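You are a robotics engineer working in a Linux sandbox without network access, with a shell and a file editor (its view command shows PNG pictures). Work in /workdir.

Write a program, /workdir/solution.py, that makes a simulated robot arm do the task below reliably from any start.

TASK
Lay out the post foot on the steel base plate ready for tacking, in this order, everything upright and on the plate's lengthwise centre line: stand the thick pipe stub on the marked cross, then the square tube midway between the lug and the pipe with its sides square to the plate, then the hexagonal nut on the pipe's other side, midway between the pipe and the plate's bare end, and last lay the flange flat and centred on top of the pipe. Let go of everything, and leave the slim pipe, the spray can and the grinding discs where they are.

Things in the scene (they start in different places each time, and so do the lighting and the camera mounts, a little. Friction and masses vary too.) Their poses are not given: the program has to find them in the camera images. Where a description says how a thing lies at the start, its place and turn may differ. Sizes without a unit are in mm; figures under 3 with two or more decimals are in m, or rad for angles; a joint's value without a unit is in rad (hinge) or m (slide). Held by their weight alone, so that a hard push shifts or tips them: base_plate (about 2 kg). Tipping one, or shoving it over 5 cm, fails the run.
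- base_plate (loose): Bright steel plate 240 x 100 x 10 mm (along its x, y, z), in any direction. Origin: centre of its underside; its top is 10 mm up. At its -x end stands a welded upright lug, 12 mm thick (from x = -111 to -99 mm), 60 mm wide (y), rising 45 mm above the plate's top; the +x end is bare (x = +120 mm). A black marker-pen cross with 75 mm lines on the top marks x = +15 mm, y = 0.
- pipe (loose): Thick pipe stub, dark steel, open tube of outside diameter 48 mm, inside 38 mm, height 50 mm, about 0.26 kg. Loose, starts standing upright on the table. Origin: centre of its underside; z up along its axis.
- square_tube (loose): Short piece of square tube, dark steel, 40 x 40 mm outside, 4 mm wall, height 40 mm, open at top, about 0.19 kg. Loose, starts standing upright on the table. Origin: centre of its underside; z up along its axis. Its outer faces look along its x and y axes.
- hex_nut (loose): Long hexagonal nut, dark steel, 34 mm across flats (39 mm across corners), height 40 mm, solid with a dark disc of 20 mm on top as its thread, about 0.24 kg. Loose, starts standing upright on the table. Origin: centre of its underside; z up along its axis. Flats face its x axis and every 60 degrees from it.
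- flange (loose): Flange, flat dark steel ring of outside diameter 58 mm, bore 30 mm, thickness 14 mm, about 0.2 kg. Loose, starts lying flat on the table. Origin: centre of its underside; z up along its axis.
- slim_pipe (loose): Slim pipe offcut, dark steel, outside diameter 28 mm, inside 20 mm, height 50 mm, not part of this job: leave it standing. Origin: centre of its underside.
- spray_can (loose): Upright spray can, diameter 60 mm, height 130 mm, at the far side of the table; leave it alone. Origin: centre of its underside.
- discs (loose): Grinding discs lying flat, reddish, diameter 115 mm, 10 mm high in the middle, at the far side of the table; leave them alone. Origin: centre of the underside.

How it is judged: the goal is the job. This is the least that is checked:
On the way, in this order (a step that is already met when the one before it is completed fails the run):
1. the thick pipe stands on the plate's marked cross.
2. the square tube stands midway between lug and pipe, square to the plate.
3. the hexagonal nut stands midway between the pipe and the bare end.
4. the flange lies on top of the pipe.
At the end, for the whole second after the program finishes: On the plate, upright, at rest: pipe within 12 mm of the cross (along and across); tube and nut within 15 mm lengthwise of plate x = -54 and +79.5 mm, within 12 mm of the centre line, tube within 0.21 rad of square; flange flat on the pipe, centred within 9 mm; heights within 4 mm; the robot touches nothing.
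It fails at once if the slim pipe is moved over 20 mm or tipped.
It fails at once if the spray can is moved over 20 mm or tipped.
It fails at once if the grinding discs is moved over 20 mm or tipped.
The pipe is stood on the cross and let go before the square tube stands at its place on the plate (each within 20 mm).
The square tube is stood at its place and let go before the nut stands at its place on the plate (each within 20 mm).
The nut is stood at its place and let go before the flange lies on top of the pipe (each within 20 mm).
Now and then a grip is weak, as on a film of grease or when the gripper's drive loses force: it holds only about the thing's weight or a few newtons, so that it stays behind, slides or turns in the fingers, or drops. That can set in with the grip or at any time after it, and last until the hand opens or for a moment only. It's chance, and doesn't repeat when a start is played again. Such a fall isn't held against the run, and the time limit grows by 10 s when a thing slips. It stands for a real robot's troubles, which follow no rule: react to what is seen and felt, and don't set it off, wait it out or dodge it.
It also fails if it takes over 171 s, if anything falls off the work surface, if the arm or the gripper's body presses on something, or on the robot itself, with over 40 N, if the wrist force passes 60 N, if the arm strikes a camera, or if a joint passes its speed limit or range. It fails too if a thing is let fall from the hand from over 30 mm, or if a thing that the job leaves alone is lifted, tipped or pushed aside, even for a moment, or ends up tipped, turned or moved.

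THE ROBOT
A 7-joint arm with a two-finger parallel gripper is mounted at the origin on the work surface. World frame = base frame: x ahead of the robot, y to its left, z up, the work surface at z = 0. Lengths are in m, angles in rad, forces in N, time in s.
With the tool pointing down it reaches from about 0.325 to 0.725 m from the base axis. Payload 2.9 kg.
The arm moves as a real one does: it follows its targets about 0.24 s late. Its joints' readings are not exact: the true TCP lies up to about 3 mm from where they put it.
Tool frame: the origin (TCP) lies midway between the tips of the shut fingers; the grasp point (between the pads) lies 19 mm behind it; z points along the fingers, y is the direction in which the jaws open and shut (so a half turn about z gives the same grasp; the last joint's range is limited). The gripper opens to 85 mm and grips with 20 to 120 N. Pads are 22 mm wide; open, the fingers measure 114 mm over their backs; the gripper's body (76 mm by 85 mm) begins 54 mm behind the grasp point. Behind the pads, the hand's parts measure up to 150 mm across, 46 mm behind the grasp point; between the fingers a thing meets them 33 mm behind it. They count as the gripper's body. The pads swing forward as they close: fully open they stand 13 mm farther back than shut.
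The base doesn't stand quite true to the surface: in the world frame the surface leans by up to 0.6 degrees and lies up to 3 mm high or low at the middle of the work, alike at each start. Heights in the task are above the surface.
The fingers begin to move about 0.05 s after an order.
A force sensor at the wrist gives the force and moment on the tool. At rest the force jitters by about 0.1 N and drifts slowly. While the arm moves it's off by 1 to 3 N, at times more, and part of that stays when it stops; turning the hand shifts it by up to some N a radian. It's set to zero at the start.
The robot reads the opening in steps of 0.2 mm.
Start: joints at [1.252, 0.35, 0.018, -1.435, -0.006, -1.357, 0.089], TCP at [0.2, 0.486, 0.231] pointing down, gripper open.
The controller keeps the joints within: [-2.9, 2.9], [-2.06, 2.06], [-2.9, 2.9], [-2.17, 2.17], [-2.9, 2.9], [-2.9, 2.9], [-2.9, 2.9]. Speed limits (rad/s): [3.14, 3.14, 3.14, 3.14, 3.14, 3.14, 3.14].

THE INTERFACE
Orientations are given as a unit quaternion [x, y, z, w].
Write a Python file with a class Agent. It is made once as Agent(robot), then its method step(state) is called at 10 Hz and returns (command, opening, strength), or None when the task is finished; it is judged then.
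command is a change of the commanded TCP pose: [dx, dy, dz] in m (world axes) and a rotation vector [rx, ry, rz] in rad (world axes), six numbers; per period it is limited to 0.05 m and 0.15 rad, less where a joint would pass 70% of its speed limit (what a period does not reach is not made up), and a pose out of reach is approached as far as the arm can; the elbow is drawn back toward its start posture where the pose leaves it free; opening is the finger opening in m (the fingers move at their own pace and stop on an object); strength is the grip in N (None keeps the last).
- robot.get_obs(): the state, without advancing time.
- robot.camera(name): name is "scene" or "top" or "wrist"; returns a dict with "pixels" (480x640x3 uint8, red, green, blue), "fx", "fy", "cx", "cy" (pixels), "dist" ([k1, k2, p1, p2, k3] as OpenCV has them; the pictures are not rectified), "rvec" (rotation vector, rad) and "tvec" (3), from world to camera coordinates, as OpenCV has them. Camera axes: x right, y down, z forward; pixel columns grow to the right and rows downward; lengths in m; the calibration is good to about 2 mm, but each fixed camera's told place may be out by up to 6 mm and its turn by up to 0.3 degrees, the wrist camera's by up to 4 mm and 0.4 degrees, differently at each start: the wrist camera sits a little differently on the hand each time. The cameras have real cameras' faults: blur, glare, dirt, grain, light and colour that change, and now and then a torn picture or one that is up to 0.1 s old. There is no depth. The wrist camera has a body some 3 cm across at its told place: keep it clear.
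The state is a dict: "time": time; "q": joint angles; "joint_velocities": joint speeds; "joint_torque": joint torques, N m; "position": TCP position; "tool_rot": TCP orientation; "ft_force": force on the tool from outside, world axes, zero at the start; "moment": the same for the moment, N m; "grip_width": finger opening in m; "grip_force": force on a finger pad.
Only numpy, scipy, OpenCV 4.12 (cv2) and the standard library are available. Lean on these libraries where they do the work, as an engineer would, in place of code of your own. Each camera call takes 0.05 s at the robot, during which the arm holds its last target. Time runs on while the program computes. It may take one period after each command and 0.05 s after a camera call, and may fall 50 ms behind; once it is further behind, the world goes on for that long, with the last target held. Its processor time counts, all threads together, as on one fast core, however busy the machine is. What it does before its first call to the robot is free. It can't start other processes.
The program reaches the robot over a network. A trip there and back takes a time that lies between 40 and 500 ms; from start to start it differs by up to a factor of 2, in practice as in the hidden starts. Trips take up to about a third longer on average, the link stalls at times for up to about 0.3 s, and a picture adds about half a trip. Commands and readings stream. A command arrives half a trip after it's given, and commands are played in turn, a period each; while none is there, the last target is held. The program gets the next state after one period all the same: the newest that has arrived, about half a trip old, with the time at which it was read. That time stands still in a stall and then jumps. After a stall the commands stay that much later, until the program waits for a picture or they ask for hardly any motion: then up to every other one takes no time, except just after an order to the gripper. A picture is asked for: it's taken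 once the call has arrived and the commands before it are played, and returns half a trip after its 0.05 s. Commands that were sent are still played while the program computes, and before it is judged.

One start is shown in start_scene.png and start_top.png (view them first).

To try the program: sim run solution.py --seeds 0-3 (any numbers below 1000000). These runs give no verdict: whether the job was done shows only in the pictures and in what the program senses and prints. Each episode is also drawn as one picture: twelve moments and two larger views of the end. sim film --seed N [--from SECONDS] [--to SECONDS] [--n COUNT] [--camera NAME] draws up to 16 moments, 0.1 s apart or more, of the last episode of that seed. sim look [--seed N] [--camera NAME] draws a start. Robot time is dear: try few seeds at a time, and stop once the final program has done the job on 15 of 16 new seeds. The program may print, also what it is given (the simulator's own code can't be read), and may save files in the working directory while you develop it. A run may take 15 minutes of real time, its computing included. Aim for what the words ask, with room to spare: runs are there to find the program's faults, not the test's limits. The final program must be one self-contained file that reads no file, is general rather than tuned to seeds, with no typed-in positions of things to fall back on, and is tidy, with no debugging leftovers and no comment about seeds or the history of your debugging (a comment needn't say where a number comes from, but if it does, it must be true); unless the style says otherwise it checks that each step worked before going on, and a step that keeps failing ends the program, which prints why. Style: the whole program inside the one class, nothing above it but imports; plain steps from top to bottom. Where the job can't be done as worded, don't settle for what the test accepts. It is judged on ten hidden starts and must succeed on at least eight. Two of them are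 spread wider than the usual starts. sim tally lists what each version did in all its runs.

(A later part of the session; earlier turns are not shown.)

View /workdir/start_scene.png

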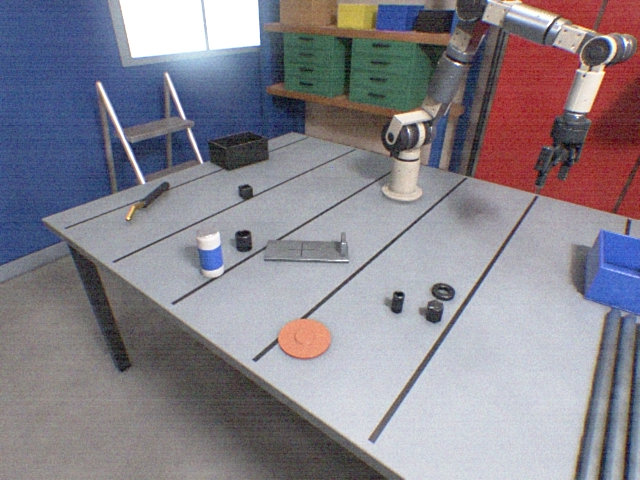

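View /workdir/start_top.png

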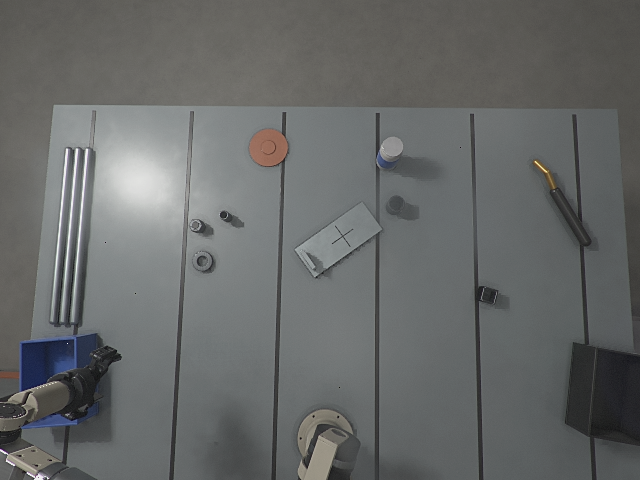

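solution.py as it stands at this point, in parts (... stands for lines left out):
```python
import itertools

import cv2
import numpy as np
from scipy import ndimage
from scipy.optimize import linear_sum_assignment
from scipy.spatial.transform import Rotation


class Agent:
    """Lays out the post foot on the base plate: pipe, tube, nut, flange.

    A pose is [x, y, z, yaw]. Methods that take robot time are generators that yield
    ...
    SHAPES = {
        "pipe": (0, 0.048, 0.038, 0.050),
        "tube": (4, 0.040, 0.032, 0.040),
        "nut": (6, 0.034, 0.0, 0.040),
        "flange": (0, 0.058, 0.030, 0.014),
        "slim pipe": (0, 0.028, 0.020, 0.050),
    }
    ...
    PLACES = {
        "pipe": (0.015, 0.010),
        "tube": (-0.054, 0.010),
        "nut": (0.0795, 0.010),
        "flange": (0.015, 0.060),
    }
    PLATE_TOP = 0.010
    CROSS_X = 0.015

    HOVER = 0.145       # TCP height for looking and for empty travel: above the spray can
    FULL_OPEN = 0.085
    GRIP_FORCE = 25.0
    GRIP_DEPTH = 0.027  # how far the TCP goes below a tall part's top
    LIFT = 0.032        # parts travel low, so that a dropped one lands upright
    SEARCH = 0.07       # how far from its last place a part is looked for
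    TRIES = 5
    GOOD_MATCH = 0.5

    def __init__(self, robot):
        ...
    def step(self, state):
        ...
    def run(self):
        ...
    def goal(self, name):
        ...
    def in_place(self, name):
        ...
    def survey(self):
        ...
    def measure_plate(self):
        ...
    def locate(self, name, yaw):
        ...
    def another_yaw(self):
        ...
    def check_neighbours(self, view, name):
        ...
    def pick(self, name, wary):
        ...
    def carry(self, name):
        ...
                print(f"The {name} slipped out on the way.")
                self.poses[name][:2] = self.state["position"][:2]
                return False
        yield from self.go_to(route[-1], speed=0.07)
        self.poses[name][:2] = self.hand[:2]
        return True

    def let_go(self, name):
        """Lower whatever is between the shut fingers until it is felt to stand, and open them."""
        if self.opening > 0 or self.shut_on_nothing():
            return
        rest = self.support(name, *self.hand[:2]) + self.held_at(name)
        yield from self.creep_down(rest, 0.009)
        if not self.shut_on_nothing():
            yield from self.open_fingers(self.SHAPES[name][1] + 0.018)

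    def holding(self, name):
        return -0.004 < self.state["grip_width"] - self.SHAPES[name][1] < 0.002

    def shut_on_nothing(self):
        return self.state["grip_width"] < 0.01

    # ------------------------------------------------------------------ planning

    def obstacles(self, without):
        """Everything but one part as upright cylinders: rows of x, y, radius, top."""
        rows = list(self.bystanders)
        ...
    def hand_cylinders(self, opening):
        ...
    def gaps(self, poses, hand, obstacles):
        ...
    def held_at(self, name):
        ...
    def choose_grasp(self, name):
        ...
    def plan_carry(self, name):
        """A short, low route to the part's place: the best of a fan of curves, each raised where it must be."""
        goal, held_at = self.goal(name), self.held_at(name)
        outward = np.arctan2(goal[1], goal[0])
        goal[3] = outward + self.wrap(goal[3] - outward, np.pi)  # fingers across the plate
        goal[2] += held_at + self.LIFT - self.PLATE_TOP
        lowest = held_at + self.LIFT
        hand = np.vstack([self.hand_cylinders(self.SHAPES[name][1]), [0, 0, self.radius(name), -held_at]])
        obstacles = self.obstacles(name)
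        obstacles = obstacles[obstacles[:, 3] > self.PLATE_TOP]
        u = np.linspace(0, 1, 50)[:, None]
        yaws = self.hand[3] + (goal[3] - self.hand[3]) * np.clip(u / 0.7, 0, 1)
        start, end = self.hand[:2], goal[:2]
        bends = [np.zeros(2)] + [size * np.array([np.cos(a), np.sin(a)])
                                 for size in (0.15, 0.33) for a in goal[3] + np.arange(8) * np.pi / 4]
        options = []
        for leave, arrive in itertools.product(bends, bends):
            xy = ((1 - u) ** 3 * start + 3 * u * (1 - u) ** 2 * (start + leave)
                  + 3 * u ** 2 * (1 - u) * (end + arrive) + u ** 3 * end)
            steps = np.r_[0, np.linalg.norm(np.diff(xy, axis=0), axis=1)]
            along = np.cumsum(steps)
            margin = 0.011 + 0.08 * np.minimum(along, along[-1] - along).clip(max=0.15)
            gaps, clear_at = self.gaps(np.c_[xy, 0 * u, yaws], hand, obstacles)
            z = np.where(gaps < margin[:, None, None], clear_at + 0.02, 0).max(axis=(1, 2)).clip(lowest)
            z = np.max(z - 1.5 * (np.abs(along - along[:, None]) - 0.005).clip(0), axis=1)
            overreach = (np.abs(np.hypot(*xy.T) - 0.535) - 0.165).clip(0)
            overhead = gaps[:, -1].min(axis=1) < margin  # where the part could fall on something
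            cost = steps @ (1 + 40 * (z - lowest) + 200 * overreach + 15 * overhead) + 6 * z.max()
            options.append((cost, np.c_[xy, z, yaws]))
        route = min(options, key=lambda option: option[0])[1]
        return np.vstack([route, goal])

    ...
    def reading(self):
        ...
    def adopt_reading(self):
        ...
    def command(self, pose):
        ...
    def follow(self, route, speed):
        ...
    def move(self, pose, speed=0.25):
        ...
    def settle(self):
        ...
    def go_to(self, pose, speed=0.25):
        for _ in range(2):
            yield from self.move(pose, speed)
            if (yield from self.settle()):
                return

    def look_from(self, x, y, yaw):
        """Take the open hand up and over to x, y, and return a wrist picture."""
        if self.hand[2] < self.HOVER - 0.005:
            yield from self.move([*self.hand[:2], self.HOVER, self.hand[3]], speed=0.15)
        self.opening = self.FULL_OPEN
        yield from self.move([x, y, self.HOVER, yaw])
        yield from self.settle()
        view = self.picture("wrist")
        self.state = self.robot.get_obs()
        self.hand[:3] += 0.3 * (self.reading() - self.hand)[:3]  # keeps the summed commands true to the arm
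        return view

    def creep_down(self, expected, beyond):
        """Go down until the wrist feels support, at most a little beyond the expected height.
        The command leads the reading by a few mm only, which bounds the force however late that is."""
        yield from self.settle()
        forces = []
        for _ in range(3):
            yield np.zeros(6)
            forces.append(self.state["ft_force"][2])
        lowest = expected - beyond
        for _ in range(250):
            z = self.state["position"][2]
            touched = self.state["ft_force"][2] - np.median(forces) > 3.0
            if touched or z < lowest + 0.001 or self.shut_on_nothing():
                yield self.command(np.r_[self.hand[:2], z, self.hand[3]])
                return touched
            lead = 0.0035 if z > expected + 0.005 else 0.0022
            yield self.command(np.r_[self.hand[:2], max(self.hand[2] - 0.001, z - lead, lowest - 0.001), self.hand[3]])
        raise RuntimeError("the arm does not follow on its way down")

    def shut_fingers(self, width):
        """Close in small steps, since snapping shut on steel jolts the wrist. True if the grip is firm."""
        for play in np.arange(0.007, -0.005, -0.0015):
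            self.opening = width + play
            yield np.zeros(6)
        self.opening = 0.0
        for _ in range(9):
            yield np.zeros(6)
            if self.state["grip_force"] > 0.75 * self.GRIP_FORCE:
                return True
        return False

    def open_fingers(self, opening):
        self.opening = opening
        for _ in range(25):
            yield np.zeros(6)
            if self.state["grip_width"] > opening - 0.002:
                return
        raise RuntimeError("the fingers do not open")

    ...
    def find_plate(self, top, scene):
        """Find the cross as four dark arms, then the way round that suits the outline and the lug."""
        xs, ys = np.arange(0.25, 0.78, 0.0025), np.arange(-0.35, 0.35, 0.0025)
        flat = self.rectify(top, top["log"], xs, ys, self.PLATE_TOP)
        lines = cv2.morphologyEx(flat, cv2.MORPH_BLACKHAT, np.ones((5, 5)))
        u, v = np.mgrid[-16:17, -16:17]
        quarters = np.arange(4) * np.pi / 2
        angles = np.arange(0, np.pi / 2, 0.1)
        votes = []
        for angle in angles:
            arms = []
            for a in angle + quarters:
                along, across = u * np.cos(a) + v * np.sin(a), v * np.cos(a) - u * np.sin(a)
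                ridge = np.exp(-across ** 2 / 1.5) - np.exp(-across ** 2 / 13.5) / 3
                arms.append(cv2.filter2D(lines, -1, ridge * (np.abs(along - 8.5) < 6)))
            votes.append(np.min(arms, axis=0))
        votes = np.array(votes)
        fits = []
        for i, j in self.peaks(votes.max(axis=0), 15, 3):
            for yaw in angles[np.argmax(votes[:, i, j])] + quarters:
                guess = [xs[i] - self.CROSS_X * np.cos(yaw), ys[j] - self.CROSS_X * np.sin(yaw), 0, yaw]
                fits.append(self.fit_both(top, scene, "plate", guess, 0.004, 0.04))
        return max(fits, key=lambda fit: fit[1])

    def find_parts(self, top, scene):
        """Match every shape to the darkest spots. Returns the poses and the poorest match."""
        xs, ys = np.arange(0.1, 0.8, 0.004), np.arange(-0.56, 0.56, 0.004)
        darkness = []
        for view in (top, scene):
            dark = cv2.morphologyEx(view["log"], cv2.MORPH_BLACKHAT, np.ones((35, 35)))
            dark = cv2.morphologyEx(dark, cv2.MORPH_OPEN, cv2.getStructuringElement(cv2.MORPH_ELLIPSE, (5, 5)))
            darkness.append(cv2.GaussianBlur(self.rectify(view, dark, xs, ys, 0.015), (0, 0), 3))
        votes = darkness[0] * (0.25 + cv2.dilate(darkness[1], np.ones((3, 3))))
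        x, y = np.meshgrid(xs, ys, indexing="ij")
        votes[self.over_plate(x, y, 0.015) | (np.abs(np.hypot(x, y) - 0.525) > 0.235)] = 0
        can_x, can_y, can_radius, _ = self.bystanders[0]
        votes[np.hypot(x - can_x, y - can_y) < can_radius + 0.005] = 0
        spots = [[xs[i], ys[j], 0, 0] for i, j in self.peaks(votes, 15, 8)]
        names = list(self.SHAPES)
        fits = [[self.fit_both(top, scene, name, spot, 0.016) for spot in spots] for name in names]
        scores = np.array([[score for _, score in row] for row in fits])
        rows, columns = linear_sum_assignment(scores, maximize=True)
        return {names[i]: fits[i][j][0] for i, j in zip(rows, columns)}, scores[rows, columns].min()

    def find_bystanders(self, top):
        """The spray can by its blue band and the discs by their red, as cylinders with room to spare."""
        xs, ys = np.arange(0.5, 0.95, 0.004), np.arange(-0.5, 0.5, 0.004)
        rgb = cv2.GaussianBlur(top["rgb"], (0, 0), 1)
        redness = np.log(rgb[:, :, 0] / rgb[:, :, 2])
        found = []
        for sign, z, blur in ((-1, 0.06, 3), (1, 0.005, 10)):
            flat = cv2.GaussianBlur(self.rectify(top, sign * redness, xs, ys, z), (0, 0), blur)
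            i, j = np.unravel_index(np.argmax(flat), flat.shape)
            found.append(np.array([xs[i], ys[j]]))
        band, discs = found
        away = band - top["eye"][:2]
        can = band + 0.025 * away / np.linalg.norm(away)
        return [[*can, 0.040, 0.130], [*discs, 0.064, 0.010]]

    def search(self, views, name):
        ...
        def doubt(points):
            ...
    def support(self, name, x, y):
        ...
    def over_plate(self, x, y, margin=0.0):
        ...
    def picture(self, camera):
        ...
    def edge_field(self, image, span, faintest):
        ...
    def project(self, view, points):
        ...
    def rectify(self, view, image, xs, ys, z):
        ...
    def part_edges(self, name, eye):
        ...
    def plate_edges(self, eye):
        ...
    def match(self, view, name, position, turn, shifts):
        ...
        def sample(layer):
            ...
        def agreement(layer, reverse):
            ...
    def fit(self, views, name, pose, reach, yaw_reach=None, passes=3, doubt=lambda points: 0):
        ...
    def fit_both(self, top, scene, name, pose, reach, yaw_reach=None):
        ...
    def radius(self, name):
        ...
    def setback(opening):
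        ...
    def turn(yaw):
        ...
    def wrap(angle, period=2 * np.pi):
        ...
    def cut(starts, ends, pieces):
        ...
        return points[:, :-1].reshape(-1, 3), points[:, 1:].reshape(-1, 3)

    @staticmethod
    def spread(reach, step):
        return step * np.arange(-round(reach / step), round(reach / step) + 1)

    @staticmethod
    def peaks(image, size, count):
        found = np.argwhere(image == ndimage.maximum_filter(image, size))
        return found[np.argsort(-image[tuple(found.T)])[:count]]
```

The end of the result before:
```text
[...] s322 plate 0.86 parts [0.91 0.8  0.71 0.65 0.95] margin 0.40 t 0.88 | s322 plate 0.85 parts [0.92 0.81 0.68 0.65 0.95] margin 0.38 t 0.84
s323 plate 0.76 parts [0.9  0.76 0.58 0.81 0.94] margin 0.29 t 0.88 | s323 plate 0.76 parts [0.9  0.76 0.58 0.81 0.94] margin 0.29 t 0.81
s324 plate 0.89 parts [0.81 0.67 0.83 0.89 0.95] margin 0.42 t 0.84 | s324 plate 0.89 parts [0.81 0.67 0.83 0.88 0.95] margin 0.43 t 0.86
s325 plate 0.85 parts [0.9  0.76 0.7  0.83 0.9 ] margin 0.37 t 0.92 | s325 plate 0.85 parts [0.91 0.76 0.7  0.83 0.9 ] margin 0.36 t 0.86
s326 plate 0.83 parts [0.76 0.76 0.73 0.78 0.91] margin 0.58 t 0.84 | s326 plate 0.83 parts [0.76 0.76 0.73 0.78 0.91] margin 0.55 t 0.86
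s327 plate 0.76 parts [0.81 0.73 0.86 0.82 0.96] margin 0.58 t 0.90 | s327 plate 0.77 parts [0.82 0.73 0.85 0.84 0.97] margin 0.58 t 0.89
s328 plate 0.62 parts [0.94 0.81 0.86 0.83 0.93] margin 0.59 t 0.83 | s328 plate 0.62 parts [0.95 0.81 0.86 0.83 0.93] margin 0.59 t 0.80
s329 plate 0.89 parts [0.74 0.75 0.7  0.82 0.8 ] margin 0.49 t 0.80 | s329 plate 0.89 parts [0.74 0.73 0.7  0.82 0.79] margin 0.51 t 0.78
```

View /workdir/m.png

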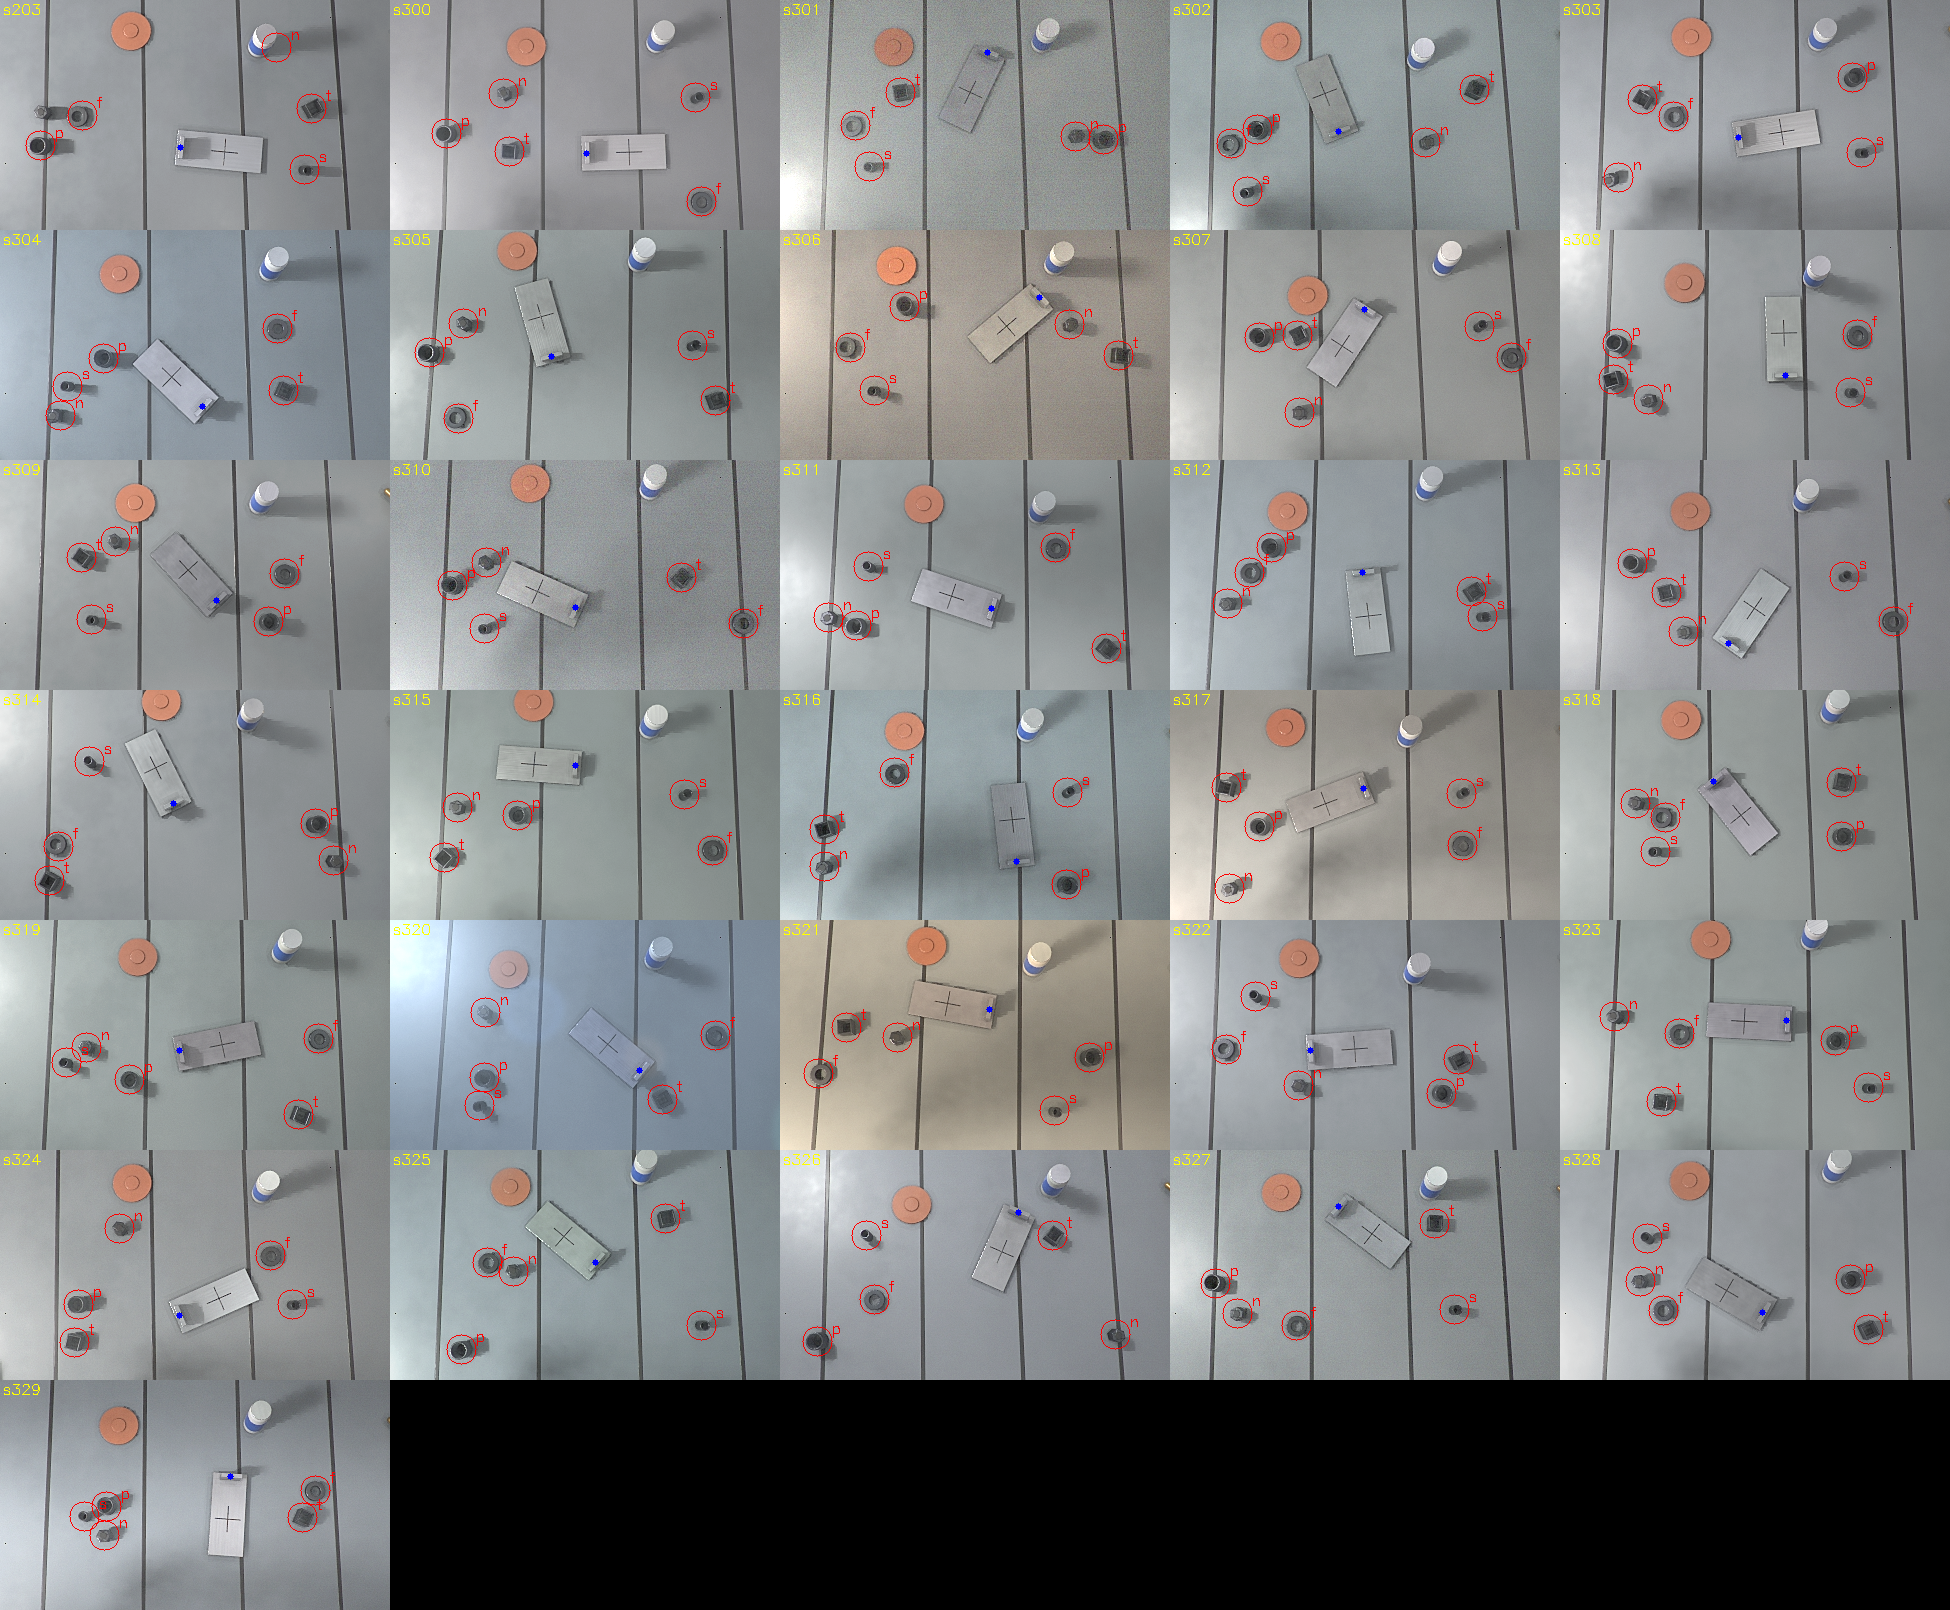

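```bash
cd /workdir; python3 - <<'E'
s=open('dev/src.py').read()
def rep(a,b):
    global s
    assert s.count(a)==1,(a,s.count(a)); s=s.replace(a,b)
def between(a,b,new):
    global s
    i=s.index(a); j=s.index(b,i); s=s[:i]+new+s[j:]
between('        spots = [[xs[i]','    def find_bystanders','''        spots = [[xs[i], ys[j], 0, 0] for i, j in self.peaks(votes, 6, 26)]
        shortlists = []
        for name in self.SHAPES:
            shortlist = []
            for pose, score in sorted((self.fit_both(top, scene, name, spot, 0.016) for spot in spots),
                                      key=lambda fit: -fit[1]):
                if all(np.linalg.norm(pose[:2] - other[:2]) > 0.02 for other, _ in shortlist):
                    shortlist.append((pose, score))
            shortlists.append(shortlist[:5])
        layouts = sorted(itertools.product(*shortlists), key=lambda fits: -sum(score for _, score in fits))
        for layout in layouts:
            poses, scores = zip(*layout)
            if pdist(np.array(poses)[:, :2]).min() > 0.04:
                self.note("layout", scores)
                return dict(zip(self.SHAPES, poses)), min(scores)
        return {}, 0.0

''')
rep('"""Match every shape to the darkest spots. Returns the poses and the poorest match."""','''"""Match every shape to the darkest spots and take the best layout without overlaps.
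        Returns the poses and the poorest match."""''')
rep("from scipy import ndimage\nfrom scipy.optimize import linear_sum_assignment\n","from scipy.spatial.distance import pdist\n")
between('    def peaks(','zzzz' if 0 else '        found = np.argwhere','''    def peaks(image, apart, count):
        """The highest points of an image, each some pixels apart from the others.\"\"\"
''')
s=s[:s.index('        found = np.argwhere')]+'''        image = image.copy()
        for _ in range(count):
            i, j = np.unravel_index(np.argmax(image), image.shape)
            cv2.circle(image, (int(j), int(i)), apart, 0, cv2.FILLED)
            yield i, j
'''
rep("self.peaks(votes.max(axis=0), 15, 3)","self.peaks(votes.max(axis=0), 10, 3)")
rep("[*discs, 0.064, 0.010]","[*discs, 0.064, 0.012]")
rep('''            cost = steps @ (1 + 40 * (z - lowest) + 200 * overreach + 15 * overhead) + 6 * z.max()
''','''            rim = self.over_plate(*xy.T, 0.02) & ~self.over_plate(*xy.T, -0.02)  # where it would tip if it fell
            cost = steps @ (1 + 40 * (z - lowest) + 200 * overreach + 15 * overhead + 3 * rim) + 6 * z.max()
''')
# bounded squeeze
between('    def shut_fingers','    def open_fingers','''    def shut_fingers(self, width):
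        """Close in small steps and no farther than the squeeze needs, since fingers that snap shut
        jolt the wrist. True if the grip is firm."""
        for play in np.arange(0.010, -0.005, -0.0015):
            self.opening = width + play
            yield np.zeros(6)
        self.opening = width - self.SQUEEZE
        for _ in range(9):
            yield np.zeros(6)
            if self.state["grip_force"] > 0.75 * self.GRIP_FORCE:
                return True
        return False

''')
rep("    GRIP_DEPTH =","    SQUEEZE = 0.009     # how much narrower than the part the fingers are told to close\n    GRIP_DEPTH =")
rep('''    def shut_on_nothing(self):
        return self.state["grip_width"] < 0.01
''','''    def fingers_empty(self):
        """Fingers that have reached the opening they were told have nothing pressing on them."""
        return self.state["grip_width"] < self.opening + 0.002
''')
between('    def let_go','    def holding','''    def let_go(self, name):
        """If the part is between the fingers, lower it until it is felt to stand, and open them."""
        if self.fingers_empty():
            return
        rest = self.support(name, *self.hand[:2]) + self.held_at(name)
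        yield from self.creep_down(rest, 0.009)
        self.note("touch", self.hand[2] - rest, self.state["grip_width"])
        yield from self.open_fingers(self.SHAPES[name][1] + 0.018)

''')
rep('''        yield from self.settle()
        forces = []''','''        loaded = not self.fingers_empty()
        yield from self.settle()
        forces = []''')
rep("or self.shut_on_nothing():","or loaded and self.fingers_empty():")
open('dev/src.py','w').write(s)
E
grep -n "def peaks" -A8 dev/src.py
python3 - <<'E'
s=open('/workdir/dev/t9.py').read()
i=s.index('lsa=src');j=s.index('def one')
s=s[:i]+"A.note=lambda *a:setattr(A,'sc',np.array(a[1])) if a[0]=='layout' else None\n"+s[j:]
i=s.index('        sc=A.sc');j=s.index('        if k==0')
s=s[:i]+"        out.append(f'{f[5:-4]} plate {ps:.2f} parts {A.sc} t {t:.2f}')\n"+s[j:]
open('/workdir/dev/t9.py','w').write(s)
E
OMP_NUM_THREADS=1 python3 dev/t9.py
```

View /workdir/m.png

```text
693:    def peaks(image, apart, count):
694-        """The highest points of an image, each some pixels apart from the others."""
695-        image = image.copy()
696-        for _ in range(count):
697-            i, j = np.unravel_index(np.argmax(image), image.shape)
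698-            cv2.circle(image, (int(j), int(i)), apart, 0, cv2.FILLED)
699-            yield i, j
s02 plate 0.71 parts [0.84 0.56 0.87 0.82 0.76] t 1.29 | s02 plate 0.73 parts [0.82 0.54 0.86 0.8  0.78] t 1.16
s03 plate 0.86 parts [0.83 0.76 0.92 0.81 0.83] t 1.17 | s03 plate 0.86 parts [0.84 0.75 0.91 0.8  0.83] t 1.15
s04 plate 0.78 parts [0.91 0.65 0.9  0.91 0.97] t 1.58 | s04 plate 0.78 parts [0.91 0.65 0.9  0.91 0.96] t 1.46
s05 plate 0.73 parts [0.78 0.67 0.84 0.67 0.91] t 1.47 | s05 plate 0.75 parts [0.78 0.66 0.85 0.69 0.91] t 1.59
s06 plate 0.92 parts [0.8  0.57 0.77 0.86 0.92] t 1.62 | s06 plate 0.92 parts [0.76 0.61 0.78 0.85 0.87] t 1.48
s07 plate 0.76 parts [0.88 0.84 0.95 0.81 0.94] t 1.57 | s07 plate 0.77 parts [0.88 0.84 0.95 0.81 0.94] t 1.59
s08 plate 0.96 parts [0.89 0.74 0.85 0.88 0.81] t 1.55 | s08 plate 0.97 parts [0.88 0.75 0.86 0.9  0.81] t 1.66
s09 plate 0.84 parts [0.8  0.65 0.81 0.75 0.85] t 1.51 | s09 plate 0.83 parts [0.79 0.67 0.85 0.73 0.83] t 1.17
s10 plate 0.85 parts [0.81 0.75 0.7  0.83 0.81] t 1.61 | s10 plate 0.84 parts [0.82 0.76 0.71 0.83 0.81] t 1.49
s11 plate 0.95 parts [0.9  0.72 0.82 0.85 0.93] t 1.56 | s11 plate 0.96 parts [0.9  0.72 0.81 0.86 0.93] t 1.51
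s203 plate 0.93 parts [0.86 0.76 0.58 0.67 0.87] t 1.61 | s203 plate 0.92 parts [0.86 0.75 0.58 0.67 0.87] t 1.44
s300 plate 0.95 parts [0.81 0.77 0.84 0.83 0.99] t 1.58 | s300 plate 0.95 parts [0.81 0.76 0.84 0.84 0.99] t 1.55
s301 plate 0.64 parts [0.8  0.77 0.77 0.53 0.81] t 1.56 | s301 plate 0.60 parts [0.76 0.76 0.75 0.56 0.82] t 1.52
s302 plate 0.69 parts [0.84 0.52 0.93 0.66 0.85] t 1.65 | s302 plate 0.70 parts [0.83 0.52 0.94 0.65 0.84] t 1.58
s303 plate 0.71 parts [0.71 0.68 0.65 0.88 0.93] t 1.56 | s303 plate 0.71 parts [0.71 0.68 0.66 0.89 0.94] t 1.39
s304 plate 0.90 parts [0.9  0.68 0.66 0.8  0.88] t 1.54 | s304 plate 0.90 parts [0.9  0.69 0.66 0.79 0.89] t 1.63
s305 plate 0.83 parts [0.84 0.69 0.88 0.8  0.9 ] t 1.61 | s305 plate 0.84 parts [0.84 0.69 0.88 0.79 0.92] t 1.60
s306 plate 0.84 parts [0.86 0.67 0.86 0.73 0.86] t 1.62 | s306 plate 0.85 parts [0.86 0.65 0.86 0.73 0.86] t 1.50
s307 plate 0.88 parts [0.89 0.65 0.82 0.7  0.86] t 1.59 | s307 plate 0.88 parts [0.89 0.66 0.82 0.72 0.86] t 1.64
s308 plate 0.83 parts [0.81 0.59 0.9  0.85 0.9 ] t 1.55 | s308 plate 0.83 parts [0.81 0.58 0.89 0.85 0.9 ] t 1.53
s309 plate 0.71 parts [0.91 0.78 0.81 0.82 0.88] t 1.71 | s309 plate 0.70 parts [0.91 0.78 0.81 0.82 0.88] t 1.55
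s310 plate 0.84 parts [0.78 0.69 0.82 0.71 0.84] t 1.64 | s310 plate 0.85 parts [0.77 0.68 0.83 0.69 0.83] t 1.47
s311 plate 0.87 parts [0.87 0.74 0.73 0.85 0.82] t 1.51 | s311 plate 0.87 parts [0.87 0.74 0.73 0.84 0.82] t 1.52
s312 plate 0.86 parts [0.92 0.69 0.93 0.85 0.9 ] t 1.58 | s312 plate 0.86 parts [0.92 0.69 0.93 0.86 0.91] t 1.61
s313 plate 0.85 parts [0.89 0.72 0.79 0.81 0.96] t 1.26 | s313 plate 0.85 parts [0.89 0.72 0.79 0.82 0.95] t 1.24
s314 plate 0.86 parts [0.84 0.71 0.61 0.65 0.84] t 1.45 | s314 plate 0.87 parts [0.84 0.72 0.62 0.65 0.84] t 1.17
s315 plate 0.84 parts [0.81 0.63 0.88 0.87 0.97] t 1.20 | s315 plate 0.84 parts [0.82 0.63 0.88 0.87 0.97] t 1.35
s316 plate 0.68 parts [0.98 0.71 0.65 0.96 0.97] t 1.37 | s316 plate 0.68 parts [0.96 0.72 0.65 0.96 0.96] t 1.32
s317 plate 0.71 parts [0.89 0.63 0.77 0.93 0.92] t 1.46 | s317 plate 0.70 parts [0.88 0.64 0.76 0.93 0.93] t 1.40
s318 plate 0.75 parts [0.87 0.72 0.91 0.76 0.88] t 1.57 | s318 plate 0.75 parts [0.87 0.72 0.91 0.76 0.89] t 1.47
s319 plate 0.63 parts [0.86 0.69 0.82 0.79 0.87] t 1.59 | s319 plate 0.63 parts [0.85 0.69 0.83 0.79 0.88] t 1.33
s320 plate 0.75 parts [0.74 0.54 0.81 0.79 0.86] t 1.30 | s320 plate 0.75 parts [0.76 0.55 0.8  0.79 0.86] t 1.25
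s321 plate 0.73 parts [0.95 0.84 0.81 0.7  0.92] t 1.26 | s321 plate 0.73 parts [0.95 0.84 0.83 0.7  0.92] t 1.26
s322 plate 0.86 parts [0.91 0.8  0.71 0.65 0.95] t 1.71 | s322 plate 0.85 parts [0.92 0.81 0.68 0.65 0.95] t 1.57
s323 plate 0.76 parts [0.9  0.76 0.61 0.81 0.94] t 1.39 | s323 plate 0.76 parts [0.9  0.76 0.61 0.81 0.94] t 1.56
s324 plate 0.89 parts [0.81 0.67 0.83 0.89 0.95] t 1.60 | s324 plate 0.89 parts [0.81 0.67 0.83 0.88 0.95] t 1.32
s325 plate 0.85 parts [0.9  0.76 0.7  0.83 0.9 ] t 1.51 | s325 plate 0.85 parts [0.91 0.76 0.7  0.84 0.9 ] t 1.43
s326 plate 0.83 parts [0.76 0.76 0.73 0.78 0.91] t 1.56 | s326 plate 0.83 parts [0.76 0.77 0.73 0.78 0.91] t 1.57
s327 plate 0.76 parts [0.81 0.73 0.86 0.82 0.96] t 1.58 | s327 plate 0.77 parts [0.82 0.73 0.85 0.84 0.97] t 1.48
s328 plate 0.62 parts [0.94 0.81 0.86 0.83 0.93] t 1.40 | s328 plate 0.62 parts [0.95 0.81 0.86 0.83 0.93] t 1.66
s329 plate 0.89 parts [0.74 0.75 0.7  0.82 0.8 ] t 1.58 | s329 plate 0.89 parts [0.75 0.73 0.7  0.82 0.79] t 1.38
```

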